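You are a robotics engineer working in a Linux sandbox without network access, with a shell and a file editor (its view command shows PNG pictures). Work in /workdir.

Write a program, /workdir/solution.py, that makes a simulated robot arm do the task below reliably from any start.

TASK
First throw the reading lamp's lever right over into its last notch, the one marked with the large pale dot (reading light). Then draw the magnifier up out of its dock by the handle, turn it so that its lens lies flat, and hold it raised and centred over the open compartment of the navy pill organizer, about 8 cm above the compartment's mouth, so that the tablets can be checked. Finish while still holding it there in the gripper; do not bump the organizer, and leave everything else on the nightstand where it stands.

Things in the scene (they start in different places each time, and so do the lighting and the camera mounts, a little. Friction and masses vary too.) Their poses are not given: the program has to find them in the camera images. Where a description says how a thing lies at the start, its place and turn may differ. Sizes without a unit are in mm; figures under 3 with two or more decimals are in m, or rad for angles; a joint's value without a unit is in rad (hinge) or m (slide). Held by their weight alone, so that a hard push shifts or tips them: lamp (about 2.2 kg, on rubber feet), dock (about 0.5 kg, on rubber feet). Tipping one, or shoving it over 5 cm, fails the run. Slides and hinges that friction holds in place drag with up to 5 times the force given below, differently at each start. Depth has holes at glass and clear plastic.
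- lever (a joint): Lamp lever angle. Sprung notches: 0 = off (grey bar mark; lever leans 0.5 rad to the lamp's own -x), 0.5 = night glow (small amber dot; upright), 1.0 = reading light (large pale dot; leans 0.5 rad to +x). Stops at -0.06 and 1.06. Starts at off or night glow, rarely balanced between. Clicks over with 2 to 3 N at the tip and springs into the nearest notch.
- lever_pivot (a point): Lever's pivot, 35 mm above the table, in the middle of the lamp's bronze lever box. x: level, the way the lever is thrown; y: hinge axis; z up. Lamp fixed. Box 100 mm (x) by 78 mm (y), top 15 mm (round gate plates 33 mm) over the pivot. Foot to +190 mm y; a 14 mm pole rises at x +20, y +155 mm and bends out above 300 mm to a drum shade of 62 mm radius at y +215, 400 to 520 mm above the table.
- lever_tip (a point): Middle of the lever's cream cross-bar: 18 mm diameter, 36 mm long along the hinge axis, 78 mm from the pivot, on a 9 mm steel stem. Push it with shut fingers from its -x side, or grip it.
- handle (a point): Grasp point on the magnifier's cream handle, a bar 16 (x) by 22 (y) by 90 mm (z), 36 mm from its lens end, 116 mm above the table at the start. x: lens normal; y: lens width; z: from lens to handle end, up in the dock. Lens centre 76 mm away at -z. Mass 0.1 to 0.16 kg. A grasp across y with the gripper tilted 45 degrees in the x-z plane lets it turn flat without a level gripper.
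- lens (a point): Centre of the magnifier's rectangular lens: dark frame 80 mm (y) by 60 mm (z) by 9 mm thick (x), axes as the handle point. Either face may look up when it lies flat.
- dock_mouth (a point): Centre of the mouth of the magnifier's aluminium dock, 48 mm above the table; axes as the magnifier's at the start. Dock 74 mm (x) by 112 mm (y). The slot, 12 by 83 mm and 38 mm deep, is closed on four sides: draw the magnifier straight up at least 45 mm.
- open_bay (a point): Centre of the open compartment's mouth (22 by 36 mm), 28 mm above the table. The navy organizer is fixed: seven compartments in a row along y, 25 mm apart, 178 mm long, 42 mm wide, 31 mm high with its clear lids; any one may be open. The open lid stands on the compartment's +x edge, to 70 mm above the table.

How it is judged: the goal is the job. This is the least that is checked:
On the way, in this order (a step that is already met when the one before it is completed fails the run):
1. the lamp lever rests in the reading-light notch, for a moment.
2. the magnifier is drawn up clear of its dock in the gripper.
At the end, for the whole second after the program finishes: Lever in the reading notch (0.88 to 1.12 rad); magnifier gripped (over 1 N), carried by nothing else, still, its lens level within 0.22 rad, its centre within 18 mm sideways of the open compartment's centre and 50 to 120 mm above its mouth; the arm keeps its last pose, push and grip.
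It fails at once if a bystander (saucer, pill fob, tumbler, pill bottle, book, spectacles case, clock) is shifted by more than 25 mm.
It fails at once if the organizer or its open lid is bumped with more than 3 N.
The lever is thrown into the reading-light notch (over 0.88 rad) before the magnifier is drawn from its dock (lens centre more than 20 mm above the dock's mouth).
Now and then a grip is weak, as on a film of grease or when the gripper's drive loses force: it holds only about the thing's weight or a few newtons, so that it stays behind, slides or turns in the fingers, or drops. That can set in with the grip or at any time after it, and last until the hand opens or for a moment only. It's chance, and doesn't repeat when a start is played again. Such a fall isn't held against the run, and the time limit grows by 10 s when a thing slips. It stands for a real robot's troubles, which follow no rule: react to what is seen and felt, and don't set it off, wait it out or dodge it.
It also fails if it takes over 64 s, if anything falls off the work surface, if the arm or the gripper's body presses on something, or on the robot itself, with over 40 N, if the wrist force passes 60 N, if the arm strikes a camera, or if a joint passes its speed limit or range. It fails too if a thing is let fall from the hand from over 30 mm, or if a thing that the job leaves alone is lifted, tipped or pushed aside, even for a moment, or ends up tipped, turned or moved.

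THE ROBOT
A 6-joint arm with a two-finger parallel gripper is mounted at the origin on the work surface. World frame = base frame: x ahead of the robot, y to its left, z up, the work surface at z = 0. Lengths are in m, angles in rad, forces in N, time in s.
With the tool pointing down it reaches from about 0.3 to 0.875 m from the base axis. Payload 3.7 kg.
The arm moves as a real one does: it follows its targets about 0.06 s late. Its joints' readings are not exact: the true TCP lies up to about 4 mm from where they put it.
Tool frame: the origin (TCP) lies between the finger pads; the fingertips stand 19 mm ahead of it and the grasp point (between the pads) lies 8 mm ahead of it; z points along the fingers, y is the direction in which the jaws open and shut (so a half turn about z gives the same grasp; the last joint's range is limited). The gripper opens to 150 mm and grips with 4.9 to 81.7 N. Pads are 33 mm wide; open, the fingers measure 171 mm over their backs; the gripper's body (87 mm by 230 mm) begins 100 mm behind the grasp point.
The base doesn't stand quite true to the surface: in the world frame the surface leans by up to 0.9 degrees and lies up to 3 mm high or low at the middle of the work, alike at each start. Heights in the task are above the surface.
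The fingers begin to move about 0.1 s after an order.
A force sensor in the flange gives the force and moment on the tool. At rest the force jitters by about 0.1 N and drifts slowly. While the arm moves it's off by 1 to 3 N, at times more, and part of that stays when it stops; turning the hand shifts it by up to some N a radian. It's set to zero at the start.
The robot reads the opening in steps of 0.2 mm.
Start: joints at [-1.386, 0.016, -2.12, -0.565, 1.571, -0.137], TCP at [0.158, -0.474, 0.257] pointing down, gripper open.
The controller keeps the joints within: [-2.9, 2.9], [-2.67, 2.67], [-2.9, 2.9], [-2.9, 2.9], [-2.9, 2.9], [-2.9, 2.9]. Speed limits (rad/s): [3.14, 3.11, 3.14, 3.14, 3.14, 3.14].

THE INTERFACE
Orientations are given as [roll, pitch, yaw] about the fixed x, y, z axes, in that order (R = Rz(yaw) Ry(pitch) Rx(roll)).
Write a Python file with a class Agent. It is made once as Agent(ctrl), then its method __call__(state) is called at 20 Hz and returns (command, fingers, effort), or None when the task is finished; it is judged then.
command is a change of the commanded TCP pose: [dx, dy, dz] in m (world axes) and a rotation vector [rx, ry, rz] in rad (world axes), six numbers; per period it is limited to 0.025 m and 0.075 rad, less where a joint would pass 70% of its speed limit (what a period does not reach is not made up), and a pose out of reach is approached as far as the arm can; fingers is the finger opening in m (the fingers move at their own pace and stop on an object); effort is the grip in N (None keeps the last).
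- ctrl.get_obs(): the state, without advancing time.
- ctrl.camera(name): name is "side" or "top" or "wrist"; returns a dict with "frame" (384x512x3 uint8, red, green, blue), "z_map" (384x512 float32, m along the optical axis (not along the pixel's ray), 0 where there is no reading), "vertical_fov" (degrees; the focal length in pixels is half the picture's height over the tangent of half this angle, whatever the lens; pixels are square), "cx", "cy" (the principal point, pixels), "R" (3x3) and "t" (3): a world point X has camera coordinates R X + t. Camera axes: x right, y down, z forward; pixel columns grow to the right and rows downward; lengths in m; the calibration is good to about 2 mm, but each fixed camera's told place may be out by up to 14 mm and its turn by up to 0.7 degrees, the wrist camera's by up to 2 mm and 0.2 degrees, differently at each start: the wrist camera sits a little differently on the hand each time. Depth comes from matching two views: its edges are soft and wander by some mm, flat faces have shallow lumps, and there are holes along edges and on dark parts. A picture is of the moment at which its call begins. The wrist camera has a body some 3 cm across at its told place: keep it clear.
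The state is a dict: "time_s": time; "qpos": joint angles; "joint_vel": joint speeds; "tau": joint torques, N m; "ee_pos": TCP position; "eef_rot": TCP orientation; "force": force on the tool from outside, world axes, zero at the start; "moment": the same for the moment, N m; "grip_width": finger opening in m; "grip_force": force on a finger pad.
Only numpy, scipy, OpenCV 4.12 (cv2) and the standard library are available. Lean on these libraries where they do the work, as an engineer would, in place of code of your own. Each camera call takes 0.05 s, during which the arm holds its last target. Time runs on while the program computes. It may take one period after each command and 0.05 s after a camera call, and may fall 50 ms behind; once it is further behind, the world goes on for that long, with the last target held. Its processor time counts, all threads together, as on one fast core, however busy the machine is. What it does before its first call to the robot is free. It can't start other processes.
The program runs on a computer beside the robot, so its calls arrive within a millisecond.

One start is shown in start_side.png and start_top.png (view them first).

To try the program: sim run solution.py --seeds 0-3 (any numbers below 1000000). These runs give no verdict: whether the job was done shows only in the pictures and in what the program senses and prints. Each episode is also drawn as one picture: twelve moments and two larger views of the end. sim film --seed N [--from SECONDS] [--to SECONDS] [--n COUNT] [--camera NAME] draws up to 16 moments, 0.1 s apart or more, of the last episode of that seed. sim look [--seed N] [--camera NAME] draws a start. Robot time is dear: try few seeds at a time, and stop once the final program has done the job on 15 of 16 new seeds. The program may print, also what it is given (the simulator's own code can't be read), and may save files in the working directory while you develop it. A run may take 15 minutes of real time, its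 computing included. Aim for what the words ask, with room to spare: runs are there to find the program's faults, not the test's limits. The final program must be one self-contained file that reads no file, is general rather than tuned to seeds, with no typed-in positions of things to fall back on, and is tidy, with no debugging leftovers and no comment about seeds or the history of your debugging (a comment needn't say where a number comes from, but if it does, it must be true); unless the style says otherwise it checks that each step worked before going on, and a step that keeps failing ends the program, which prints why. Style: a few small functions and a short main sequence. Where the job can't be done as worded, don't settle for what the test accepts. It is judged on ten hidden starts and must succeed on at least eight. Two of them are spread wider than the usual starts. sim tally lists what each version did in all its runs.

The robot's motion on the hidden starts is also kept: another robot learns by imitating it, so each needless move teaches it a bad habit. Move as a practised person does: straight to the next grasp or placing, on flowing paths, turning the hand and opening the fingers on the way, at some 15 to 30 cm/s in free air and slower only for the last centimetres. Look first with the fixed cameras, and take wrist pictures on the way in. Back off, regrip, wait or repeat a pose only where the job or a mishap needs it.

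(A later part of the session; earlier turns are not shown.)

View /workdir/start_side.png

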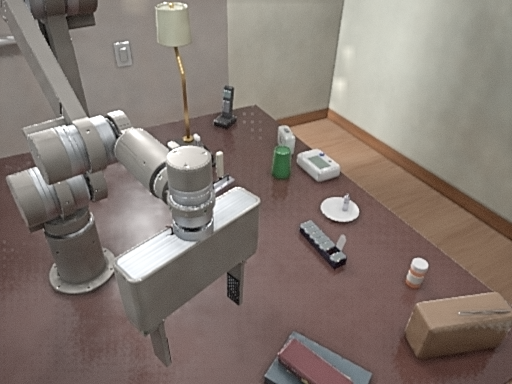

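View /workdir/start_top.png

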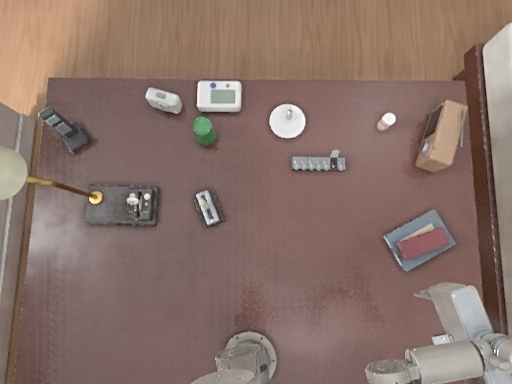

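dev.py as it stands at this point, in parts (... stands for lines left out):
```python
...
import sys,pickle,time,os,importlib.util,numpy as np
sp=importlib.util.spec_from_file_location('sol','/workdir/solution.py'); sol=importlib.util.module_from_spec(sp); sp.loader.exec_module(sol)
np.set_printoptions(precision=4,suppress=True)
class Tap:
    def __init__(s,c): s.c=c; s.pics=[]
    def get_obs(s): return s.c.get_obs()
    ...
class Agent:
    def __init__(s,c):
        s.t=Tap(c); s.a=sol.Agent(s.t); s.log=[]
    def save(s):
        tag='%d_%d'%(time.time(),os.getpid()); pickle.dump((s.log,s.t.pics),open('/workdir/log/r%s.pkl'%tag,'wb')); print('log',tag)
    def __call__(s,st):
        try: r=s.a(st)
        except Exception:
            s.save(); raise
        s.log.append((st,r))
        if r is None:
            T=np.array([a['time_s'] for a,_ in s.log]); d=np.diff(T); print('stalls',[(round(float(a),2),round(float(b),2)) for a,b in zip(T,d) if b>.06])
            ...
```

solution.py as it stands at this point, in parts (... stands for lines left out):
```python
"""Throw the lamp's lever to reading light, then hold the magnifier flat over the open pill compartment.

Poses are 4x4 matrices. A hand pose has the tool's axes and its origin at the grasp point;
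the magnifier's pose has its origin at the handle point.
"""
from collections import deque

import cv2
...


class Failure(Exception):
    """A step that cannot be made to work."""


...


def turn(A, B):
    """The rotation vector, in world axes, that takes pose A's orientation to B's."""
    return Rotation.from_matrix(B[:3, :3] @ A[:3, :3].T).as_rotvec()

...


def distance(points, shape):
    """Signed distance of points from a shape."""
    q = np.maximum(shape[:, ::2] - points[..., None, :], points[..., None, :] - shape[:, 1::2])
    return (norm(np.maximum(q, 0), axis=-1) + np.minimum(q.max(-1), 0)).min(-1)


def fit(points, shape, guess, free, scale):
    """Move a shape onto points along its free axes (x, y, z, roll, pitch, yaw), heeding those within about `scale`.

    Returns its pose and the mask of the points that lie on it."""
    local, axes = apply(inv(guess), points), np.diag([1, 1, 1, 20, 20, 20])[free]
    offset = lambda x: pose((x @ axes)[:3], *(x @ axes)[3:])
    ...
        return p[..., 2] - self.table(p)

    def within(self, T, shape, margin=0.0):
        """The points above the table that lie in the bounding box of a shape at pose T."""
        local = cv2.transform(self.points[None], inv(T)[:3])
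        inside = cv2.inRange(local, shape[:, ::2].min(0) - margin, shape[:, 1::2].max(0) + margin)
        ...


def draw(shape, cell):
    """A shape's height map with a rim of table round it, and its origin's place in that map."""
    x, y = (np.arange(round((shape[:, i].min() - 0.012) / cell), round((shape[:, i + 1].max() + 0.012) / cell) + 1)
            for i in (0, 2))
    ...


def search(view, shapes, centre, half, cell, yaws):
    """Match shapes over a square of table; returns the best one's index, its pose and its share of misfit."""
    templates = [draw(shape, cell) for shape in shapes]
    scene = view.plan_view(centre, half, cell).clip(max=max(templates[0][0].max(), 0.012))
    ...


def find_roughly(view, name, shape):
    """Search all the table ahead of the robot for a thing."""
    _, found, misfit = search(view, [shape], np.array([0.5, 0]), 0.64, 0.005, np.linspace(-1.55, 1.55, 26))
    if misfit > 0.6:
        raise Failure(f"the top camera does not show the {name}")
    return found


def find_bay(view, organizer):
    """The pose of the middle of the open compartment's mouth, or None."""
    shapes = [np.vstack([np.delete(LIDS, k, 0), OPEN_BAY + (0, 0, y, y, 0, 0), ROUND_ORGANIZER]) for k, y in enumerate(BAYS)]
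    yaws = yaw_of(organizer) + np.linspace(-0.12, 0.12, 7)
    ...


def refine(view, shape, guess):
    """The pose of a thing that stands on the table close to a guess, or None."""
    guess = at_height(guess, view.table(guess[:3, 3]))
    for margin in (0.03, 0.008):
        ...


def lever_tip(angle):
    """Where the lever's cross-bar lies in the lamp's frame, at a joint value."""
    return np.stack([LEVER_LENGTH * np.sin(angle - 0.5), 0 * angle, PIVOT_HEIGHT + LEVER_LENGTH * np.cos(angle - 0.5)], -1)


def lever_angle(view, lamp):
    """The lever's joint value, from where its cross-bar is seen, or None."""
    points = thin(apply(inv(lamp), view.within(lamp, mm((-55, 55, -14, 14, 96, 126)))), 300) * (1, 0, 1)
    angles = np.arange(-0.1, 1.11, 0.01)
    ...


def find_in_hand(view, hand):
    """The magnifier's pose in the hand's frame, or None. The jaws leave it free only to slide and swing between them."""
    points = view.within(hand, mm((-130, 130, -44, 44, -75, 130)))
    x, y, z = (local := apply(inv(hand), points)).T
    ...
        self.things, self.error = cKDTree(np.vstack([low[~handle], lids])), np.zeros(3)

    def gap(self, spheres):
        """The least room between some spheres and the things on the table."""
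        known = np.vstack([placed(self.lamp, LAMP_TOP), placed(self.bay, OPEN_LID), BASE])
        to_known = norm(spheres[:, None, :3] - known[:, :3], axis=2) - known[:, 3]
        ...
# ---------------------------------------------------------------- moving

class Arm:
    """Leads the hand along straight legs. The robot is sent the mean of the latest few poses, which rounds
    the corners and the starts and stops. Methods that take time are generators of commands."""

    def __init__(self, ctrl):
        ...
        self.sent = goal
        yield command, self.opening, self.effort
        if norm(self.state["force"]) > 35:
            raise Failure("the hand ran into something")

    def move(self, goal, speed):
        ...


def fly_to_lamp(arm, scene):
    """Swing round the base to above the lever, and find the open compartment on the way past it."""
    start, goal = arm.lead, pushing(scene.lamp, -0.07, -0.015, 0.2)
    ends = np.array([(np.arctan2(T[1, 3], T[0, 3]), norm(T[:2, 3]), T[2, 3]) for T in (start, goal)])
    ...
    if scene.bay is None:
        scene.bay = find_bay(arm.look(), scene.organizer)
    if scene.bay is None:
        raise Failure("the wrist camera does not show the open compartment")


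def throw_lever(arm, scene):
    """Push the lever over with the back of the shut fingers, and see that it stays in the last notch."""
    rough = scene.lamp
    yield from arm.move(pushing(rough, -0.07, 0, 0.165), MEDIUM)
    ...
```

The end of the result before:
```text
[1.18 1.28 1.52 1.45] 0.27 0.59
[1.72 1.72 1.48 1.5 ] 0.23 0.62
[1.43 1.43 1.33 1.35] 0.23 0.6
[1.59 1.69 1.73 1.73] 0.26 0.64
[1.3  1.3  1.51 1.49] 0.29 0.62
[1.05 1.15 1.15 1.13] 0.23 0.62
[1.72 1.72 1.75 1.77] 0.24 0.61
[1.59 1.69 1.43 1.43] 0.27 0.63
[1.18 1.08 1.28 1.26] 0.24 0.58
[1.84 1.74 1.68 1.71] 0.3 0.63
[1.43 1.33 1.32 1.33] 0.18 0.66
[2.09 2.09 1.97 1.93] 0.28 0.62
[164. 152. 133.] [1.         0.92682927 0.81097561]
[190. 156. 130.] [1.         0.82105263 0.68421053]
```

```bash
cd /workdir; cat > solution.py <<'E'
"""Throw the lamp's lever to reading light, then hold the magnifier flat over the open pill compartment.

The top camera finds the things roughly, and wrist pictures taken on the way in place them exactly.
Poses are 4x4 matrices. The hand's pose has the tool's axes and its origin at the grasp point; the
magnifier's has its origin at the handle point. Whatever takes time is a generator of robot commands.
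"""
from collections import deque

import cv2
import numpy as np
from numpy.linalg import inv, norm
from scipy.optimize import least_squares
from scipy.spatial import cKDTree
from scipy.spatial.transform import Rotation

cv2.setNumThreads(1)

PERIOD, SMOOTHING = 0.05, 7                     # the path is averaged over SMOOTHING periods
FAST, MEDIUM, SLOW, TURN_SPEED = 0.27, 0.18, 0.09, 1.1
GRIP, LIGHT_GRIP, OPENING = 40.0, 6.0, 0.05
TRAVEL_HEIGHT, LOOK_HEIGHT = 0.22, 0.27         # of the hand; both clear the docked magnifier
HOLD_HEIGHT = 0.08                              # of the lens over the compartment's mouth
TRIES = 4
UP = np.array([0.0, 0.0, 1.0])
PIXELS = np.float32(np.dstack([*np.meshgrid(np.arange(512), np.arange(384)), np.ones((384, 512))]))


def mm(*rows):
    return np.array(rows) / 1000


# Shapes are boxes (x0, x1, y0, y1, z0, z1) in the thing's own frame; a negative z1 marks clear plastic.
LAMP = mm((-65, 65, -52, 190, 0, 18), (-50, 50, -39, 39, 0, 50))
MAGNIFIER = mm((-8, 8, -11, 11, -36, 54), (-4.5, 4.5, -40, 40, -106, -46))
DOCK = mm((-37, 37, -56, 56, 0, 10), (-22, 22, -53, 53, 0, 48), (-4.5, 4.5, -40, 40, 0, 70), (-8, 8, -11, 11, 0, 170))
BAYS = np.outer(np.arange(-3, 4) * 0.025, (0, 0, 1, 1, 0, 0))
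LIDS = mm((-21, 21, -12.5, 12.5, 0, -31)) + BAYS
OPEN_BAY, ROUND_LIDS = mm((-21, 21, -12.5, 12.5, 0, 12), (23, 35, -11, 11, 0, -20)), mm((-21, 35, -104, 104, 0, 0))
PIVOT_HEIGHT, LEVER_LENGTH, BAR_RADIUS, FINGER_THICKNESS = 0.035, 0.078, 0.009, 0.0105
HANDLE_HEIGHT, BAY_HEIGHT, LID_HEIGHT, TALLEST = 0.116, 0.028, 0.031, 0.19
LENS, LENS_END = mm((0, 0, -76), (0, 0, -106))
TCP, CAMERA, WRIST = mm((0, 0, -8), (78, 24, -196), (0, 0, -266))
FINGERTIPS = mm(*[(x, y, 11) for x in (-16.5, 16.5) for y in (-22, 22)])

# Spheres (x, y, z, radius) stand for bodies when clearances are worked out.
HAND_BODY = mm(*[(0, y, -140, 45) for y in (-75, 0, 75)], (78, 24, -196, 20), (0, 0, -210, 45), (0, 0, -280, 55))
FINGERS = mm(*[(x, y, z, 6) for x in (-11, 11) for y in (-30, 30) for z in (5, -30)])
MAGNIFIER_BODY = mm(*[(0, y, z, 6) for y in (-35, 0, 35) for z in (-100, -76, -52)],
                    *[(0, 0, z, 11) for z in (-20, 0, 22, 45)])
LAMP_TOP = mm(*[(20, 155, z, 7) for z in range(20, 400, 20)], (20, 215, 420, 66), (20, 215, 490, 66))
OPEN_LID, ROBOT_BASE = mm((24, 0, 32, 12)), mm((0, 0, 60, 80), (0, 0, 170, 70), (0, 0, 280, 70))


class Failure(Exception):
    """A step that cannot be made to work."""


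# ---------------------------------------------------------------- geometry

def pose(xyz=(0, 0, 0), roll=0.0, pitch=0.0, yaw=0.0):
    T = np.eye(4)
    T[:3, :3] = Rotation.from_euler("xyz", (roll, pitch, yaw)).as_matrix()
    T[:3, 3] = xyz
    return T


def apply(T, points):
    return points @ T[:3, :3].T + T[:3, 3]


def placed(T, spheres):
    return np.c_[apply(T, spheres[:, :3]), spheres[:, 3]]


def turn(A, B):
    """The rotation vector, in world axes, that takes pose A's orientation to B's."""
    return Rotation.from_matrix(B[:3, :3] @ A[:3, :3].T).as_rotvec()


def yaw_of(T):
    return np.arctan2(T[1, 0], T[0, 0])


def at_height(T, z):
    return pose((0, 0, z - T[2, 3])) @ T


def upright(xyz, yaw):
    """The hand pointing straight down."""
    return pose(xyz, roll=np.pi, yaw=yaw)


def thin(points, count):
    return points[::len(points) // count + 1]


def distance(points, shape):
    """Signed distance of points from a shape."""
    q = np.maximum(shape[:, ::2] - points[..., None, :], points[..., None, :] - shape[:, 1::2])
    return (norm(np.maximum(q, 0), axis=-1) + np.minimum(q.max(-1), 0)).min(-1)


def fit(points, shape, guess, free, scale):
    """Move a shape onto points along its free axes (x, y, z, roll, pitch, yaw), heeding those within about `scale`.

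    Returns its pose and the mask of the points that lie on it."""
    local, axes = apply(inv(guess), points), np.diag([1, 1, 1, 20, 20, 20])[free]
    offset = lambda x: pose((x @ axes)[:3], *(x @ axes)[3:])
    misfit = lambda x: distance(apply(inv(offset(x)), local), shape)
    best = least_squares(misfit, np.zeros(len(free)), loss="cauchy", f_scale=scale, x_scale=0.01, ftol=1e-3, max_nfev=12)
    return guess @ offset(best.x), abs(best.fun) < 0.003


def lever_tip(angle):
    """Where the lever's cross-bar lies in the lamp's frame, at a joint value."""
    return LEVER_LENGTH * np.stack([np.sin(angle - 0.5), 0 * angle, np.cos(angle - 0.5)], -1) + PIVOT_HEIGHT * UP


# ---------------------------------------------------------------- seeing

class View:
    """A picture as world points, with the table's plane and the patches of clear plastic."""

    def __init__(self, shot):
        depth, square = shot["z_map"], np.ones((3, 3), np.uint8)
        focal = len(depth) / 2 / np.tan(np.radians(shot["vertical_fov"]) / 2)
        unproject = shot["R"].T @ inv([[focal, 0, shot["cx"]], [0, focal, shot["cy"]], [0, 0, 1]])
        self.frame, eye = shot["frame"], -shot["R"].T @ shot["t"]
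        self.grid = cv2.transform(PIXELS * depth[..., None], np.c_[unproject, eye])
        # A pixel on a steep step in depth is a blend of two surfaces.
        step = cv2.dilate(depth, square) - cv2.erode(np.where(depth > 0, depth, 9), square)
        self.solid = (depth > 0) & (step < depth * float(12 / focal))
        sample, self.plane = self.grid[::6, ::6][self.solid[::6, ::6]], np.zeros(3)
        for band in (0.04, 0.02, 0.01, 0.005, 0.003):
            flat = sample[abs(self.height(sample)) < band]
            self.plane = np.linalg.lstsq(np.c_[flat[:, :2], np.ones(len(flat))], flat[:, 2], rcond=None)[0]
        rise = np.r_[-self.plane[:2], 1]
        self.heights = cv2.transform(self.grid, np.r_[rise, -self.plane[2]][None])
        self.points = self.pick(self.solid & (self.heights > 0.005))
        # Clear plastic gives no depth: its pixels are put at the height of the organizer's lids.
        rays = PIXELS[cv2.morphologyEx(np.uint8(depth == 0), cv2.MORPH_OPEN, square) > 0] @ unproject.T
        self.lids = eye + rays * ((LID_HEIGHT - self.height(eye)) / (rays @ rise))[:, None]

    def pick(self, mask):
        return self.grid.reshape(-1, 3).compress(mask.ravel(), 0)

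    def table(self, p):
        return p[..., :2] @ self.plane[:2] + self.plane[2]

    def height(self, p):
        return p[..., 2] - self.table(p)

    def within(self, T, shape, margin=0.0):
        """The points above the table that lie in the bounding box of a shape at pose T."""
        local = cv2.transform(self.points[None], inv(T)[:3])
        inside = cv2.inRange(local, shape[:, ::2].min(0) - margin, shape[:, 1::2].max(0) + margin)
        return self.points.compress(inside[0], 0)

    def from_above(self, centre, half, cell):
        """A square height map, in which clear plastic has a negative height."""
        size = 2 * round(half / cell) + 1
        layers = np.zeros((2, size, size), np.float32)
        for layer, points in zip(layers, (self.points, self.lids)):
            (col, row), height = np.rint((points[:, :2] - centre).T / cell).astype(int) + size // 2, self.height(points)
            keep = (np.minimum(row, col) >= 0) & (np.maximum(row, col) < size) & (height < TALLEST)
            np.maximum.at(layer, (row[keep], col[keep]), np.float32(height[keep]))
        solid, clear = (cv2.morphologyEx(layer, cv2.MORPH_CLOSE, np.ones((3, 3))) for layer in layers)
        return np.where((clear > 0) & (solid < 0.045), -clear, solid)


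def draw(shape, cell):
    """A shape's height map with a rim of table round it, and its origin's place in that map."""
    x, y = (np.arange(round((shape[:, i].min() - 0.012) / cell), round((shape[:, i + 1].max() + 0.012) / cell) + 1)
            for i in (0, 2))
    cover = lambda t, a, b: np.clip(np.minimum(t - a / cell, b / cell - t) + 0.5, 0, 1)
    tops = np.array([np.outer(cover(y, *box[2:4]), cover(x, *box[:2])) * box[5] for box in shape], np.float32)
    return tops.clip(min=0).max(0) + tops.clip(max=0).sum(0), -np.array([x[0], y[0]])


def search(view, shapes, centre, half, cell, yaws):
    """Match shapes over a square of table; returns the best one's index, its pose and its share of misfit."""
    templates = [draw(shape, cell) for shape in shapes]
    heights = view.from_above(centre, half, cell).clip(max=max(templates[0][0].max(), 0.012))
    mid, best = len(heights) // 2, (np.inf,)
    for yaw in yaws:
        turned = cv2.warpAffine(heights, cv2.getRotationMatrix2D((mid, mid), np.degrees(yaw), 1), heights.shape)
        for index, (template, origin) in enumerate(templates):
            misfit, _, corner, _ = cv2.minMaxLoc(cv2.matchTemplate(turned, template, cv2.TM_SQDIFF))
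            best = min(best, (misfit / (template ** 2).sum(), index, yaw, *(corner + origin - mid) * cell))
    misfit, index, yaw, x, y = best
    found = pose((*centre, 0), yaw=yaw) @ pose((x, y, 0))
    return index, at_height(found, view.table(found[:3, 3])), misfit


def find_roughly(view, name, shape):
    """Search all the table ahead of the robot for a thing."""
    _, found, misfit = search(view, [shape], np.array([0.5, 0]), 0.64, 0.005, np.linspace(-1.55, 1.55, 26))
    if misfit > 0.7:
        raise Failure(f"the top camera does not show the {name}")
    return found


def find_bay(view, organizer):
    """The pose of the middle of the open compartment's mouth, or None."""
    shapes = [np.vstack([np.delete(LIDS, k, 0), OPEN_BAY + bay, ROUND_LIDS]) for k, bay in enumerate(BAYS)]
    index, found, misfit = search(view, shapes, organizer[:2, 3], 0.165, 0.003, yaw_of(organizer) + np.linspace(-0.15, 0.15, 7))
    return found @ pose((0, BAYS[index, 2], BAY_HEIGHT)) if misfit < 0.35 else None


def refine(view, shape, guess, least_share=0.6):
    """The pose of a thing that stands on the table close to a guess, or None."""
    guess = at_height(guess, view.table(guess[:3, 3]))
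    for margin in (0.03, 0.01):
        points = thin(view.within(guess, shape, margin), 400)
        if len(points) < 100:
            return None
        guess, on = fit(points, shape, guess, [0, 1, 5], margin / 5)
    return guess if on.mean() > least_share else None


def lever_angle(view, lamp):
    """The lever's joint value, from where its cross-bar is seen, or None."""
    points = thin(apply(inv(lamp), view.within(lamp, mm((-55, 55, -14, 14, 96, 126)))), 300) * (1, 0, 1)
    angles = np.arange(-0.1, 1.11, 0.01)
    votes = np.exp(-((norm(points - lever_tip(angles)[:, None], axis=2) - BAR_RADIUS) / 0.003) ** 2).sum(1)
    return angles[votes.argmax()] if votes.max() > 20 else None


def find_docked(view, dock):
    """The magnifier's pose if it stands in the dock, else None."""
    dock = refine(view, DOCK, dock)
    if dock is None or len(view.within(dock, mm((-14, 14, -17, 17, 100, 175)))) < 80:
        return None
    return dock @ pose(HANDLE_HEIGHT * UP)


def find_loose(view):
    """The pose of the magnifier where it lies, or None: a pale bar of the handle's size with the lens frame at one end."""
    grey = cv2.cvtColor(view.frame, cv2.COLOR_RGB2GRAY)
    pale = view.solid & (view.heights > 0.008) & (view.heights < 0.16) & (grey > 1.15 * np.median(grey[abs(view.heights) < 0.004]))
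    _, labels, stats, _ = cv2.connectedComponentsWithStats(cv2.morphologyEx(np.uint8(pale), cv2.MORPH_OPEN, np.ones((3, 3))))
    most, best = 25, None
    for label in np.flatnonzero(stats[1:, cv2.CC_STAT_AREA] > 200) + 1:
        bar = thin(view.pick(labels == label), 300)
        along, across, _ = np.linalg.svd(bar - bar.mean(0), full_matrices=False)[2]
        if not (0.05 < np.ptp(bar @ along) < 0.11 and np.ptp(bar @ across) < 0.032):
            continue
        for z in (along, -along):
            y = np.cross(z, UP) / norm(np.cross(z, UP))
            guess = pose(bar.mean(0) - 0.009 * z - 0.006 * np.cross(y, z))
            guess[:3, :3] = np.c_[np.cross(y, z), y, z]
            for scale in (0.004, 0.0015):
                points = np.vstack([bar, thin(view.within(guess, MAGNIFIER[1:], 0.012), 200)])
                guess, on = fit(points, MAGNIFIER, guess, list(range(6)), scale)
            if on[:len(bar)].mean() > 0.7 and on[len(bar):].sum() > most:
                most, best = on[len(bar):].sum(), guess
    return best


def find_in_hand(view, hand):
    """The magnifier's pose in the hand's frame, or None. The jaws leave it free only to slide and swing between them."""
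    points = view.within(hand, mm((-130, 130, -44, 44, -75, 150)))
    local = apply(inv(hand), points)
    x, y, z = local.T
    finger = (abs(x) < 0.022) & (abs(y) > 0.009) & (abs(y) < 0.03) & (z < 0.018)
    local = thin(local[~finger & (view.height(points) > 0.055)], 300)
    if len(local) < 60:
        return None
    swings, slides = np.radians(np.arange(63, 300, 9)), np.outer(np.arange(-0.05, 0.03, 0.01), UP)
    swung = thin(local, 100) @ Rotation.from_euler("y", swings[:, None]).as_matrix()
    votes = (abs(distance(swung[:, None] - slides[:, None], MAGNIFIER)) < 0.005).sum(-1)
    swing, slide = np.unravel_index(votes.argmax(), votes.shape)
    found, on = fit(local, MAGNIFIER, pose(pitch=swings[swing]) @ pose(slides[slide]), [0, 2, 4], 0.002)
    return found if on.mean() > 0.6 else None


# ---------------------------------------------------------------- choosing poses

def arm_at(hand):
    """For a hand pose: spheres round the hand and wrist, joint 6, and the distance from the shoulder to joint 4."""
    wrist = apply(hand, WRIST)
    joint1 = np.arctan2(wrist[1], wrist[0]) - np.arcsin(min(0.068 / norm(wrist[:2]), 1))
    left = np.array([-np.sin(joint1), np.cos(joint1), 0])
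    link = np.cross(hand[:3, 2], left) / norm(np.cross(hand[:3, 2], left))
    joint4 = wrist - 0.213 * link
    spheres = np.c_[[(wrist + joint4) / 2, joint4, joint4 - 0.08 * left], np.full(3, 0.055)]
    joint6 = np.arctan2(-link @ hand[:3, 1], link @ hand[:3, 0])
    return np.vstack([placed(hand, HAND_BODY), spheres]), joint6, norm(joint4 - 0.068 * left - 0.275 * UP)


class Scene:
    """What stands on the table. `shift` is what the wrist camera shows must be added to the top camera's places."""

    def __init__(self, view):
        self.lamp, self.organizer = find_roughly(view, "lamp", LAMP), find_roughly(view, "organizer", LIDS)
        self.top_dock = refine(view, DOCK, find_roughly(view, "dock", DOCK), least_share=0.3)
        if self.top_dock is None:
            raise Failure("the top camera does not show the dock")
        self.top_view, self.shift, self.bay = view, np.zeros(3), None
        height, to_dock = view.height(view.points), norm((view.points - self.top_dock[:3, 3])[:, :2], axis=1)
        things = view.points[(height > 0.009) & (height < TALLEST) & ((height < 0.052) | (to_dock > 0.06))]
        self.things = cKDTree(np.vstack([things, view.lids[norm(view.lids - self.organizer[:3, 3], axis=1) < 0.11]]))

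    def dock(self):
        return pose(self.shift) @ self.top_dock

    def gap(self, spheres):
        """The least room between some spheres and the things on the table."""
        known = np.vstack([placed(self.lamp, LAMP_TOP), placed(self.bay, OPEN_LID), ROBOT_BASE])
        to_known = norm(spheres[:, None, :3] - known[:, :3], axis=2) - known[:, 3]
        to_seen = self.things.query(spheres[:, :3] - self.shift, distance_upper_bound=0.1)[0]
        return (np.minimum(to_known.min(1), to_seen) - spheres[:, 3]).min()

    def choose(self, start, options, small_parts):
        """Of (effort, hand pose) options, the one of least effort once tight room and joint limits are counted in.

        `small_parts` are spheres in the hand's frame that may come closer to things than the arm may."""
        least, best = np.inf, None
        for effort, hand in sorted(options, key=lambda option: option[0]):
            if effort >= least:
                break
            spheres, joint6, stretch = arm_at(hand)
            beyond = max(abs(joint6) - 2.75, abs(joint6 - arm_at(start)[1]) - 2.8, 5 * (abs(stretch - 0.43) - 0.27), 0)
            tight = max(0.035 - self.gap(spheres), 0) + max(0.02 - self.gap(placed(hand, small_parts)), 0)
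            if effort + 100 * (tight + beyond) < least:
                least, best = effort + 100 * (tight + beyond), hand
        return best

    def grasp(self, start, magnifier):
        """A grasp across the handle, as upright as lets the lens be laid flat, leaning to the organizer if it can."""
        hands = [magnifier @ pose(pitch=pitch) @ pose(yaw=yaw)
                 for pitch in np.radians([90, 112, 135, -90, -112, -135]) for yaw in (0, np.pi)]
        steepest = min(hand[2, 2] for hand in hands)
        hands = [pose(along * magnifier[:3, 2]) @ hand for hand in hands if hand[2, 2] < steepest + 0.05
                 for along in (0, -0.015, 0.015, 0.03)]
        effort = lambda hand: (norm(turn(start, hand)) + 2 * norm(apply(hand, WRIST) - self.bay[:3, 3])
                               + 30 * norm((hand - magnifier)[:3, 3]))
        return self.choose(start, [(effort(hand), hand) for hand in hands], FINGERS)

    def hold(self, start, held):
        """A hand pose that lays the lens flat over the open compartment."""
        flat = pose(pitch=np.sign(held[2, 0]) * np.pi / 2) @ pose(-LENS) @ inv(held)
        straight = yaw_of(start @ pose(yaw=np.pi / 2)) - yaw_of(flat @ pose(yaw=np.pi / 2))
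        options = [(abs(yaw), pose(self.bay[:3, 3] + HOLD_HEIGHT * UP, yaw=straight + yaw) @ flat)
                   for yaw in np.arange(-20, 21) * 0.15]
        return self.choose(start, options, np.vstack([placed(held, MAGNIFIER_BODY), FINGERS * (1, 0.55, 1, 1)]))

    def free_place(self, start):
        """An upright hand pose low over bare table near the start, with room for the magnifier on either side."""
        steps, yaw = np.arange(-0.24, 0.25, 0.04), yaw_of(start @ pose(yaw=-np.pi / 2)) - np.pi / 2
        spots = [start[:3, 3] + (x, y, 0) for x in steps for y in steps if norm(start[:2, 3] + (x, y)) < 0.65]
        options = [(5 * norm(spot - start[:3, 3]), upright((*spot[:2], self.bay[2, 3] - BAY_HEIGHT + 0.015), yaw)) for spot in spots]
        return self.choose(start, options, mm(*[(x, 0, 0, 60) for x in range(-90, 91, 45)]))


# ---------------------------------------------------------------- moving

class Arm:
    """Leads the hand along straight legs. The robot is sent the mean of the latest few poses, which
    rounds the corners, starts and stops."""

    def __init__(self, ctrl):
        self.ctrl, self.state = ctrl, ctrl.get_obs()
        self.opening, self.effort = 0.0, GRIP
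        self.lead = self.sent = self.hand()
        self.trail = deque([self.lead] * SMOOTHING, SMOOTHING)

    def hand(self):
        return pose(self.state["ee_pos"], *self.state["eef_rot"]) @ pose(-TCP)

    def look(self):
        self.state = self.ctrl.get_obs()
        return View(self.ctrl.camera("wrist"))

    def holding(self):
        return 0.012 < self.state["grip_width"] < 0.032

    def firm(self):
        return self.holding() and self.state["grip_force"] > GRIP / 2

    def step(self, lead):
        self.lead = lead
        self.trail.append(lead)
        goal = np.mean(self.trail, 0)
        goal[:3, :3] = Rotation.from_matrix(np.array(self.trail)[:, :3, :3]).mean().as_matrix()
        command, self.sent = np.r_[apply(goal, TCP) - apply(self.sent, TCP), turn(self.sent, goal)], goal
        yield command, self.opening, self.effort
        if norm(self.state["force"]) > 45:
            raise Failure("the hand ran into something")

    def move(self, goal, speed, as_long_as=lambda: True):
        """Lead the hand to a pose; returns False if it was broken off."""
        start = self.lead
        shift, spin = goal[:3, 3] - start[:3, 3], turn(start, goal)
        steps = max(round(max(norm(shift) / speed, norm(spin) / TURN_SPEED) / PERIOD), 1)
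        for part in np.arange(1, steps + 1) / steps:
            lead = pose(start[:3, 3] + part * shift)
            lead[:3, :3] = Rotation.from_rotvec(part * spin).as_matrix() @ start[:3, :3]
            yield from self.step(lead)
            if not as_long_as():
                return False
        return True

    def rise(self, z, speed=FAST):
        if self.lead[2, 3] < z:
            yield from self.move(at_height(self.lead, z), speed)

    def settle(self, steps=SMOOTHING + 1, until=lambda: False):
        for _ in range(steps):
            if not until():
                yield from self.step(self.lead)


# ---------------------------------------------------------------- the job

def pushing(lamp, xyz):
    """The hand upright at a place in the lamp's frame, the back of a finger facing the way of the throw."""
    return upright(apply(lamp, np.array(xyz)), max(yaw_of(lamp) - np.pi / 2, np.arctan2(lamp[1, 3], lamp[0, 3]) - 2.75))


def fly_to_lamp(arm, scene):
    """Swing round the base to above the lever, and find the open compartment on the way past it."""
    start, goal = arm.lead, pushing(scene.lamp, (-0.07, -0.015, 0.2))
    ends = np.array([(np.arctan2(T[1, 3], T[0, 3]), norm(T[:2, 3]), T[2, 3], yaw_of(T)) for T in (start, goal)])
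    length = np.hypot(np.ptp(ends[:, 0]) * ends[:, 1].mean(), np.ptp(ends[:, 1]))
    for part in np.linspace(0, 1, 1 + round(length / FAST / PERIOD))[1:]:
        bearing, radius, z, yaw = ends[0] + (part, part, part ** 4, part) * (ends[1] - ends[0])
        yield from arm.step(upright((radius * np.cos(bearing), radius * np.sin(bearing), z), yaw))
        past = apply(arm.hand(), CAMERA)[1] - scene.organizer[1, 3]
        if scene.bay is None and (-0.02 < past < 0.04 or part == 1):
            scene.bay = find_bay(arm.look(), scene.organizer)
    if scene.bay is None:
        yield from arm.move(upright(scene.organizer[:3, 3] + (-0.03, 0.08, LOOK_HEIGHT), -np.pi / 2), FAST)
        yield from arm.settle()
        scene.bay = find_bay(arm.look(), scene.organizer)
        yield from arm.move(goal, FAST)
    if scene.bay is None:
        raise Failure("the wrist camera does not show the open compartment")


def read_lever(arm, scene):
    """Place the lamp exactly and return the lever's joint value; moves to see it only if the first picture fails."""
    for x in (-0.09, 0.0, None):
        view = arm.look()
        lamp = refine(view, LAMP, scene.lamp)
        angle = None if lamp is None else lever_angle(view, lamp)
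        if angle is not None:
            scene.shift, scene.lamp = scene.shift + (lamp - scene.lamp)[:3, 3], lamp
            return angle
        if x is not None:
            yield from arm.move(pushing(scene.lamp, (x, 0.02, TRAVEL_HEIGHT)), MEDIUM)
            yield from arm.settle()
    raise Failure("the wrist camera does not show the lever")


def throw_lever(arm, scene):
    """Push the lever over with the back of the shut fingers, and see that it stays in the last notch."""
    against = lambda angle: lever_tip(angle) - (BAR_RADIUS + FINGER_THICKNESS, 0, 0)
    yield from arm.move(pushing(scene.lamp, (-0.07, 0, 0.17)), MEDIUM)
    angle = yield from read_lever(arm, scene)
    for attempt in range(TRIES):
        behind, end = against(angle) - (0.018, 0, 0), 0.95 + 0.03 * attempt
        if apply(inv(scene.lamp), arm.lead[:3, 3])[0] > behind[0] + 0.02:
            yield from arm.move(pushing(scene.lamp, (behind[0], 0, 0.16)), MEDIUM)
        yield from arm.move(pushing(scene.lamp, behind), MEDIUM)
        for on_the_way in np.linspace(angle, end, 4):
            yield from arm.move(pushing(scene.lamp, against(on_the_way)), SLOW)
        yield from arm.settle(SMOOTHING - 2)
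        yield from arm.move(pushing(scene.lamp, (against(end)[0] - 0.02, 0, 0.18)), MEDIUM)
        angle = yield from read_lever(arm, scene)
        if angle > 0.88:
            return
    raise Failure("the lever does not stay in the reading-light notch")


def locate(view, scene):
    """The magnifier's pose in a wrist picture, in its dock or out of it, or None."""
    docked = find_docked(view, scene.dock())
    if docked is None:
        return find_loose(view)
    scene.shift = docked[:3, 3] - HANDLE_HEIGHT * UP - scene.top_dock[:3, 3]
    return docked


def pick_up(arm, scene, magnifier):
    """Close the fingers on the handle; returns whether they hold it firmly."""
    grasp = scene.grasp(arm.lead, magnifier)
    arm.opening, arm.effort = OPENING, GRIP
    yield from arm.rise(TRAVEL_HEIGHT)
    yield from arm.move(at_height(grasp @ pose(-0.06 * UP), TRAVEL_HEIGHT), FAST)
    view = arm.look()
    magnifier = locate(view, scene)
    if magnifier is None:
        return False
    grasp = scene.grasp(grasp, magnifier)
    grasp = pose(max(0.004 - view.height(apply(grasp, FINGERTIPS)).min(), 0) * UP) @ grasp
    yield from arm.move(pose(0.02 * UP) @ grasp @ pose(-0.02 * UP), MEDIUM)
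    yield from arm.move(grasp, SLOW)
    yield from arm.settle(3)
    for _ in range(2):
        arm.opening = 0.0
        yield from arm.settle(14, until=arm.firm)
        if arm.firm():
            return True
        arm.opening = OPENING
        yield from arm.settle()
    return False


def present(arm, scene):
    """Draw the magnifier up, turn it flat and hold it over the open compartment.

    Each leg ends with a look at how it lies in the fingers. Returns False if the grip has given way."""
    yield from arm.rise(TRAVEL_HEIGHT, MEDIUM)
    before = None
    for _ in range(2 * TRIES):
        held = find_in_hand(arm.look(), arm.hand())
        if held is None or not arm.firm() or abs(held[0, 2]) < 0.48 or not -0.025 < inv(held)[2, 3] < 0.04:
            return False
        lens = arm.hand() @ held @ pose(LENS)
        off = lens[:3, 3] - scene.bay[:3, 3] - HOLD_HEIGHT * UP
        steady = before is not None and norm(apply(held, LENS) - apply(before, LENS)) < 0.003
        if steady and norm(off) < 0.005 and abs(lens[2, 0]) > np.cos(0.06):
            return True
        hold = scene.hold(arm.lead, held)
        if before is None or norm(turn(arm.lead, hold)) > 0.4 or norm((arm.lead - hold)[:2, 3]) > 0.08:
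            above = pose(0.12 * (arm.lead - hold)[:3, 3] + 0.075 * UP) @ hold
            if not (yield from arm.move(above, FAST, arm.firm)):
                yield from arm.settle(4)
        else:
            yield from arm.move(hold, MEDIUM, arm.firm)
            yield from arm.settle()
        before = held
    return False


def set_down(arm, scene):
    """Lay a slipping magnifier on bare table: stand it on the lens's edge, and let it swing down in a light grip."""
    place = scene.free_place(arm.lead)
    for goal in (at_height(arm.lead, LOOK_HEIGHT), at_height(place, LOOK_HEIGHT - 0.03)):
        if not arm.holding() or not (yield from arm.move(goal, FAST, arm.holding)):
            return
    yield from arm.settle(4)
    view = arm.look()
    held = find_in_hand(view, arm.hand())
    x, _, z = apply(held, LENS_END) if held is not None else -LENS_END
    side, length = np.copysign(1, x), np.hypot(x, z)
    place = at_height(place, view.table(place[:3, 3]) + 0.015)
    arc = [place @ pose((side * length * (1 - np.cos(slope)), 0, 0.01 * np.sin(slope) - length * np.sin(slope)))
           for slope in np.linspace(np.arctan2(z, abs(x)), 0, 7)]
    yield from arm.move(pose(0.02 * UP) @ arc[0], MEDIUM, arm.holding)
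    for goal in arc:
        if not (yield from arm.move(goal, SLOW, arm.holding)):
            return
        if goal is arc[1]:
            arm.effort = LIGHT_GRIP
    yield from arm.settle()


def find_again(arm, scene):
    """Let go, and look for the magnifier: first from here, then from above where it may have fallen."""
    arm.opening = OPENING
    yield from arm.settle()
    yaw = yaw_of(arm.lead @ pose(yaw=-np.pi / 2)) - np.pi / 2
    spots = [arm.lead[:3, 3], scene.dock()[:3, 3], scene.bay[:3, 3]]
    yield from arm.rise(TRAVEL_HEIGHT)
    magnifier = locate(arm.look(), scene)
    for spot in spots:
        if magnifier is None:
            yield from arm.move(upright((*spot[:2], LOOK_HEIGHT), yaw) @ pose((-0.06, 0, 0)), FAST)
            yield from arm.settle(4)
            magnifier = locate(arm.look(), scene)
    if magnifier is None:
        raise Failure("the magnifier is nowhere to be seen")
    return magnifier


def job(arm):
    scene = Scene(View(arm.ctrl.camera("top")))
    yield from fly_to_lamp(arm, scene)
    yield from throw_lever(arm, scene)
    magnifier = scene.dock() @ pose(HANDLE_HEIGHT * UP)
    for _ in range(TRIES):
        if (yield from pick_up(arm, scene, magnifier)):
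            if (yield from present(arm, scene)):
                return
            print("The magnifier slipped; taking a new grip.")
            yield from set_down(arm, scene)
        magnifier = yield from find_again(arm, scene)
    raise Failure("the magnifier cannot be kept in a firm grip")


class Agent:
    def __init__(self, ctrl):
        self.arm = Arm(ctrl)
        self.commands = job(self.arm)

    def __call__(self, state):
        self.arm.state = state
        try:
            return next(self.commands, None)
        except Failure as failure:
            print("Stopped:", failure)
            return None
E
python3 - <<'E'
s=open('/workdir/dev.py').read()
s=s.replace("class Tap:","""NOW=[None]
def fmt(r):
    if isinstance(r,np.ndarray) and r.shape==(4,4): return '%s z%s yaw %.2f'%(r[:3,3].round(4),r[:3,2].round(2),sol.yaw_of(r))
    if isinstance(r,tuple): return ' '.join(fmt(x) for x in r)
    return '%.2f'%r if isinstance(r,(float,np.floating)) else str(r)
def spy(o,n):
    f=getattr(o,n)
    def g(*a,**k):
        t=time.process_time(); r=f(*a,**k); ex=''
        if n=='find_in_hand' and r is not None: L=a[1]@r@sol.pose(sol.LENS); ex='ang %.3f slide %.4f lens %s lvl %.3f'%(np.arctan2(-r[0,2],-r[2,2]),np.linalg.inv(r)[2,3],L[:3,3],np.arccos(abs(L[2,0])))
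        if n in('grasp','hold','free_place'): sp,q6,d=sol.arm_at(r); ex='gap %.3f q6 %.2f stretch %.2f'%(a[0].gap(sp),q6,d)
        print('%.2f'%NOW[0]['time_s'],n,'' if n=='find_in_hand' and ex else fmt(r),ex,'(%dms)'%((time.process_time()-t)*1e3)); return r
    setattr(o,n,g)
for n in('search','find_bay','refine','lever_angle','find_loose','find_in_hand'): spy(sol,n)
for n in('grasp','hold','free_place'): spy(sol.Scene,n)
class Tap:""").replace("        try: r=s.a(st)","        NOW[0]=st\n        try: r=s.a(st)")
s=s.replace("        s.log.append((st,r))","        r=s.inject(st,r)\n        s.log.append((st,r))").replace("    def save(s):","    def inject(s,st,r): return r\n    def save(s):")
open('/workdir/dev.py','w').write(s)
E
sim run dev.py --seeds 2-7
```

```text
seed 2: ran (17.67 s, 0.23 s of it while the program computed)
  peaks (forces smoothed over 0.04 s; joint_speed as a share of its limit): {'wrist_N': 10.68, 'joint_speed': 0.38}
  printed:
    0.00 search 0 [0.563  0.4494 0.02  ] z[0. 0. 1.] yaw 0.19 0.11  (115ms)
    0.00 search 0 [0.6013 0.0292 0.0137] z[0. 0. 1.] yaw 0.19 0.35  (147ms)
    0.00 search 0 [ 0.4612 -0.1965  0.0101] z[0. 0. 1.] yaw 1.43 0.18  (142ms)
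    0.00 refine [ 0.4626 -0.2016  0.0101] z[0. 0. 1.] yaw 1.30  (55ms)
    3.52 search 2 [0.5866 0.0265 0.0025] z[0. 0. 1.] yaw 0.19 0.12  (75ms)
    3.52 find_bay [0.5912 0.0019 0.0305] z[0. 0. 1.] yaw 0.19  (75ms)
    4.72 refine [0.5562 0.4501 0.0087] z[0. 0. 1.] yaw 0.19  (24ms)
    4.72 lever_angle None  (0ms)
    5.47 refine [0.5544 0.4512 0.0086] z[0. 0. 1.] yaw 0.18  (19ms)
    5.47 lever_angle 0.01  (0ms)
    7.88 refine [0.5631 0.4535 0.0091] z[0. 0. 1.] yaw 0.22  (24ms)
    7.88 lever_angle 0.82  (3ms)
    9.38 refine [0.5642 0.4539 0.0091] z[0. 0. 1.] yaw 0.24  (20ms)
    9.38 lever_angle 0.96  (3ms)
    9.38 grasp [ 0.4638 -0.1971  0.1153] z[-0.19 -0.68 -0.71] yaw -1.84 gap 0.148 q6 1.72 stretch 0.30 (8ms)
    11.82 refine [ 0.4501 -0.2034 -0.0018] z[0. 0. 1.] yaw 1.35  (47ms)
    11.82 grasp [ 0.4501 -0.2034  0.1142] z[-0.16 -0.69 -0.71] yaw -1.79 gap 0.151 q6 1.63 stretch 0.28 (8ms)
    13.82 find_in_hand  ang -0.800 slide -0.0007 lens [ 0.4496 -0.2027  0.1095] lvl 1.557 (23ms)
    13.82 hold [ 0.5747 -0.0715  0.111 ] z[ 0.15  0.68 -0.72] yaw -1.79 gap 0.179 q6 1.12 stretch 0.39 (4ms)
    15.28 find_in_hand  ang -0.804 slide -0.0008 lens [ 0.5594 -0.0328  0.1863] lvl 0.222 (23ms)
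    15.28 hold [ 0.5747 -0.0715  0.1109] z[ 0.15  0.68 -0.72] yaw -1.79 gap 0.179 q6 1.12 stretch 0.39 (4ms)
    16.23 find_in_hand  ang -0.800 slide -0.0007 lens [0.5907 0.0014 0.11  ] lvl 0.006 (24ms)
    stalls [(0.0, 0.33), (3.52, 0.1), (4.72, 0.1), (5.47, 0.1), (7.88, 0.1), (9.38, 0.1), (11.82, 0.1), (13.82, 0.1), (15.28, 0.1)]
    log 1799216812_6821
seed 3: ran (13.03 s, 0.18 s of it while the program computed)
  peaks (forces smoothed over 0.04 s; joint_speed as a share of its limit): {'wrist_N': 8.89, 'joint_speed': 0.53}
  printed:
    0.00 search 0 [0.4457 0.3154 0.0128] z[0. 0. 1.] yaw 0.19 0.12  (151ms)
    0.00 search 0 [ 0.4015 -0.2143  0.0102] z[0. 0. 1.] yaw -0.06 0.34  (163ms)
    0.00 search 0 [0.6269 0.1527 0.0108] z[0. 0. 1.] yaw -1.55 0.15  (163ms)
    0.00 refine [0.6274 0.1588 0.0108] z[0. 0. 1.] yaw -1.40  (31ms)
    2.13 search 1 [ 0.4021 -0.2053  0.0017] z[0. 0. 1.] yaw -0.06 0.11  (43ms)
    2.13 find_bay [ 0.399  -0.2552  0.0297] z[0. 0. 1.] yaw -0.06  (46ms)
    3.93 refine [0.4492 0.3268 0.0091] z[0. 0. 1.] yaw 0.20  (31ms)
    3.93 lever_angle 0.02  (0ms)
    6.03 refine [0.4496 0.3274 0.0092] z[0. 0. 1.] yaw 0.18  (20ms)
    6.03 lever_angle 0.95  (4ms)
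    6.03 grasp [0.6313 0.1709 0.1233] z[-0.12  0.7  -0.71] yaw -1.40 gap 0.296 q6 1.16 stretch 0.47 (7ms)
    7.23 refine [0.629  0.1641 0.0071] z[0. 0. 1.] yaw -1.37  (31ms)
    7.23 grasp [0.629  0.1641 0.1231] z[-0.14  0.69 -0.71] yaw -1.37 gap 0.300 q6 1.11 stretch 0.47 (8ms)
    9.08 find_in_hand  ang 0.766 slide 0.0006 lens [0.6295 0.1629 0.1088] lvl 1.553 (31ms)
    9.08 hold [ 0.3949 -0.1787  0.1073] z[ 0.04 -0.72 -0.69] yaw -1.52 gap 0.048 q6 1.29 stretch 0.17 (8ms)
    10.58 find_in_hand  ang 0.766 slide 0.0002 lens [ 0.4575 -0.1704  0.1875] lvl 0.220 (31ms)
    10.58 hold [ 0.3949 -0.1792  0.1073] z[ 0.04 -0.72 -0.69] yaw -1.52 gap 0.048 q6 1.29 stretch 0.17 (0ms)
    11.58 find_in_hand  ang 0.766 slide 0.0002 lens [ 0.3989 -0.2551  0.1079] lvl 0.004 (36ms)
    stalls [(0.0, 0.28), (2.13, 0.1), (3.93, 0.1), (6.03, 0.1), (7.23, 0.1), (9.08, 0.1), (10.58, 0.1)]
    log 1799216802_6820
seed 4: ran (12.53 s, 0.18 s of it while the program computed)
  peaks (forces smoothed over 0.04 s; joint_speed as a share of its limit): {'wrist_N': 5.03, 'joint_speed': 0.35}
  printed:
    0.00 search 0 [ 0.454   0.3084 -0.006 ] z[0. 0. 1.] yaw -0.06 0.11  (170ms)
    0.00 search 0 [ 0.5788 -0.3108 -0.0157] z[0. 0. 1.] yaw 0.19 0.35  (183ms)
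    0.00 search 0 [ 0.5658  0.1634 -0.0089] z[0. 0. 1.] yaw 1.30 0.19  (171ms)
    0.00 refine [ 0.5687  0.1661 -0.0089] z[0. 0. 1.] yaw 1.51  (43ms)
    1.78 search 4 [ 0.5912 -0.3115 -0.0025] z[0. 0. 1.] yaw 0.19 0.16  (51ms)
    1.78 find_bay [ 0.5866 -0.2869  0.0255] z[0. 0. 1.] yaw 0.19  (55ms)
    3.98 refine [0.4619 0.307  0.0056] z[0. 0. 1.] yaw -0.01  (23ms)
    3.98 lever_angle 0.44  (15ms)
    5.68 refine [0.4626 0.3072 0.0057] z[0. 0. 1.] yaw -0.01  (15ms)
    5.68 lever_angle 0.95  (8ms)
    5.68 grasp [0.5772 0.1648 0.1188] z[ 0.05  0.71 -0.71] yaw -1.64 gap 0.228 q6 1.44 stretch 0.35 (7ms)
    6.68 refine [0.5786 0.1621 0.004 ] z[0. 0. 1.] yaw 1.45  (39ms)
    6.68 grasp [0.5786 0.1621 0.12  ] z[ 0.09  0.7  -0.71] yaw -1.70 gap 0.216 q6 1.51 stretch 0.34 (3ms)
    8.58 find_in_hand  ang 0.764 slide -0.0005 lens [0.5782 0.1618 0.1083] lvl 1.551 (27ms)
    8.58 hold [ 0.5959 -0.2121  0.104 ] z[-0.09 -0.72 -0.69] yaw -1.70 gap 0.166 q6 1.54 stretch 0.40 (6ms)
    10.08 find_in_hand  ang 0.766 slide -0.0008 lens [ 0.583  -0.1943  0.1839] lvl 0.220 (27ms)
    10.08 hold [ 0.5959 -0.2124  0.104 ] z[-0.09 -0.72 -0.69] yaw -1.70 gap 0.166 q6 1.54 stretch 0.40 (4ms)
    11.08 find_in_hand  ang 0.765 slide -0.0008 lens [ 0.5865 -0.2865  0.1049] lvl 0.002 (27ms)
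    stalls [(0.0, 0.28), (1.78, 0.1), (3.98, 0.1), (5.68, 0.1), (6.68, 0.1), (8.58, 0.1), (10.08, 0.1)]
    log 1799216802_6819
seed 5: ran (13.29 s, 0.14 s of it while the program computed)
  peaks (forces smoothed over 0.04 s; joint_speed as a share of its limit): {'wrist_N': 12.87, 'joint_speed': 0.39}
  printed:
    0.00 search 0 [0.6528 0.2714 0.0035] z[0. 0. 1.] yaw -0.19 0.11  (126ms)
    0.00 search 0 [ 0.4761 -0.2239 -0.0023] z[0. 0. 1.] yaw -0.06 0.28  (111ms)
    0.00 search 0 [0.5098 0.0577 0.0012] z[0. 0. 1.] yaw 1.05 0.25  (119ms)
    0.00 refine [0.5148 0.0624 0.0012] z[0. 0. 1.] yaw 1.13  (44ms)
    2.49 search 0 [ 0.4774 -0.2511  0.0001] z[0. 0. 1.] yaw -0.06 0.10  (47ms)
    2.49 find_bay [ 0.4728 -0.3259  0.0281] z[0. 0. 1.] yaw -0.06  (47ms)
    4.04 refine [0.6554 0.2735 0.0072] z[0. 0. 1.] yaw -0.21  (68ms)
    4.04 lever_angle -0.01  (3ms)
    6.24 refine [0.6546 0.2752 0.0072] z[0. 0. 1.] yaw -0.21  (27ms)
    6.24 lever_angle 0.98  (3ms)
    6.24 grasp [0.5165 0.0662 0.121 ] z[ 0.3   0.64 -0.71] yaw -2.01 gap 0.107 q6 1.65 stretch 0.23 (8ms)
    7.44 refine [0.5153 0.0602 0.0037] z[0. 0. 1.] yaw 1.16  (47ms)
    7.44 grasp [0.5153 0.0602 0.1197] z[ 0.28  0.65 -0.71] yaw -1.98 gap 0.113 q6 1.58 stretch 0.24 (7ms)
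    9.34 find_in_hand  ang 0.765 slide 0.0004 lens [0.5144 0.0599 0.107 ] lvl 1.552 (32ms)
    9.34 hold [ 0.5032 -0.2558  0.1062] z[-0.29 -0.66 -0.69] yaw -1.98 gap 0.166 q6 1.79 stretch 0.37 (4ms)
    10.84 find_in_hand  ang 0.765 slide 0.0003 lens [ 0.476  -0.2477  0.1849] lvl 0.222 (27ms)
    10.84 hold [ 0.5031 -0.256   0.1063] z[-0.29 -0.66 -0.69] yaw -1.98 gap 0.166 q6 1.79 stretch 0.37 (3ms)
    11.84 find_in_hand  ang 0.767 slide 0.0003 lens [ 0.4727 -0.3255  0.1081] lvl 0.001 (46ms)
    stalls [(0.0, 0.24), (2.49, 0.1), (4.04, 0.1), (6.24, 0.1), (7.44, 0.1), (9.34, 0.1), (10.84, 0.1)]
    log 1799216803_6823
seed 6: ran (12.79 s, 0.09 s of it while the program computed)
  peaks (forces smoothed over 0.04 s; joint_speed as a share of its limit): {'wrist_N': 4.25, 'joint_speed': 0.7}
  printed:
    0.00 search 0 [0.5295 0.2336 0.0087] z[0. 0. 1.] yaw -0.06 0.11  (155ms)
    0.00 search 0 [0.6463 0.0634 0.0077] z[0. 0. 1.] yaw -0.31 0.40  (156ms)
    0.00 search 0 [ 0.4009 -0.2216  0.0068] z[0. 0. 1.] yaw -1.43 0.17  (156ms)
    0.00 refine [ 0.4053 -0.2274  0.0068] z[0. 0. 1.] yaw -1.38  (39ms)
    3.19 search 5 [0.6463 0.0634 0.0091] z[0. 0. 1.] yaw -0.36 0.22  (46ms)
    3.19 find_bay [0.6639 0.1102 0.0371] z[0. 0. 1.] yaw -0.36  (46ms)
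    3.59 refine [0.5395 0.237  0.0113] z[0. 0. 1.] yaw -0.04  (19ms)
    3.59 lever_angle 0.53  (3ms)
    5.24 refine [0.5404 0.2378 0.011 ] z[0. 0. 1.] yaw -0.05  (16ms)
    5.24 lever_angle 0.96  (4ms)
    5.24 grasp [ 0.4162 -0.2232  0.1251] z[ 0.14 -0.69 -0.71] yaw -1.38 gap 0.065 q6 0.94 stretch 0.19 (7ms)
    6.99 refine [ 0.4061 -0.2228  0.0039] z[0. 0. 1.] yaw -1.42  (19ms)
    6.99 grasp [ 0.4061 -0.2228  0.1199] z[ 0.11 -0.7  -0.71] yaw -1.42 gap 0.060 q6 0.99 stretch 0.18 (3ms)
    8.89 find_in_hand  ang -0.796 slide 0.0014 lens [ 0.4058 -0.2225  0.1061] lvl 1.560 (21ms)
    8.89 hold [0.6758 0.0338 0.1177] z[-0.11  0.69 -0.71] yaw -1.42 gap 0.165 q6 0.97 stretch 0.53 (3ms)
    10.34 find_in_hand  ang -0.797 slide 0.0015 lens [0.5958 0.043  0.1897] lvl 0.237 (24ms)
    10.34 hold [0.6759 0.0336 0.1177] z[-0.11  0.69 -0.72] yaw -1.42 gap 0.165 q6 0.97 stretch 0.53 (3ms)
    11.34 find_in_hand  ang -0.799 slide 0.0013 lens [0.6619 0.1078 0.1156] lvl 0.011 (24ms)
    stalls [(0.0, 0.19), (3.19, 0.1), (3.59, 0.1), (5.24, 0.1), (6.99, 0.1), (8.89, 0.1), (10.34, 0.1)]
    log 1799216827_8564
seed 7: ran (13.85 s, 0.1 s of it while the program computed)
  peaks (forces smoothed over 0.04 s; joint_speed as a share of its limit): {'wrist_N': 4.25, 'joint_speed': 0.35}
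  printed:
    0.00 search 0 [0.4834 0.345  0.0058] z[0. 0. 1.] yaw 0.43 0.16  (151ms)
    0.00 search 0 [ 0.6922 -0.0721  0.0019] z[0. 0. 1.] yaw -0.31 0.39  (155ms)
    0.00 search 0 [ 0.5656 -0.2687 -0.0011] z[0. 0. 1.] yaw -1.55 0.21  (147ms)
    0.00 refine [ 0.5667 -0.2726 -0.0011] z[0. 0. 1.] yaw -1.71  (28ms)
    2.70 search 3 [ 0.6914 -0.075   0.0038] z[0. 0. 1.] yaw -0.26 0.18  (31ms)
    2.70 find_bay [ 0.6914 -0.075   0.0318] z[0. 0. 1.] yaw -0.26  (31ms)
    3.95 refine [0.4833 0.3491 0.0098] z[0. 0. 1.] yaw 0.42  (19ms)
    3.95 lever_angle 0.48  (4ms)
    5.70 refine [0.4842 0.3507 0.0098] z[0. 0. 1.] yaw 0.44  (20ms)
    5.70 lever_angle 0.94  (4ms)
    5.70 grasp [ 0.5675 -0.2669  0.1189] z[-0.1  -0.7  -0.71] yaw -1.71 gap 0.135 q6 1.42 stretch 0.38 (7ms)
    8.00 refine [ 0.5671 -0.2747  0.0005] z[0. 0. 1.] yaw -1.83  (28ms)
    8.00 grasp [ 0.5671 -0.2747  0.1165] z[-0.18 -0.68 -0.71] yaw -1.83 gap 0.141 q6 1.57 stretch 0.41 (3ms)
    10.00 find_in_hand  ang -0.802 slide -0.0001 lens [ 0.5671 -0.2743  0.1103] lvl 1.555 (24ms)
    10.00 hold [ 0.6722 -0.1484  0.1125] z[ 0.18  0.67 -0.72] yaw -1.83 gap 0.173 q6 1.13 stretch 0.51 (7ms)
    11.45 find_in_hand  ang -0.809 slide -0.0002 lens [ 0.6646 -0.1085  0.1879] lvl 0.219 (24ms)
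    11.45 hold [ 0.6723 -0.1483  0.1124] z[ 0.17  0.67 -0.72] yaw -1.83 gap 0.173 q6 1.14 stretch 0.51 (4ms)
    12.40 find_in_hand  ang -0.803 slide -0.0002 lens [ 0.6911 -0.0755  0.1111] lvl 0.007 (27ms)
    stalls [(0.0, 0.2), (2.7, 0.1), (3.95, 0.1), (5.7, 0.1), (8.0, 0.1), (10.0, 0.1), (11.45, 0.1)]
    log 1799216828_8567
seed 2 drawn, picture: /workdir/pics/film_22_2.png
seed 3 drawn, picture: /workdir/pics/film_22_3.png
seed 4 drawn, picture: /workdir/pics/film_22_4.png
seed 5 drawn, picture: /workdir/pics/film_22_5.png
seed 6 drawn, picture: /workdir/pics/film_22_6.png
seed 7 drawn, picture: /workdir/pics/film_22_7.png
6 run
```

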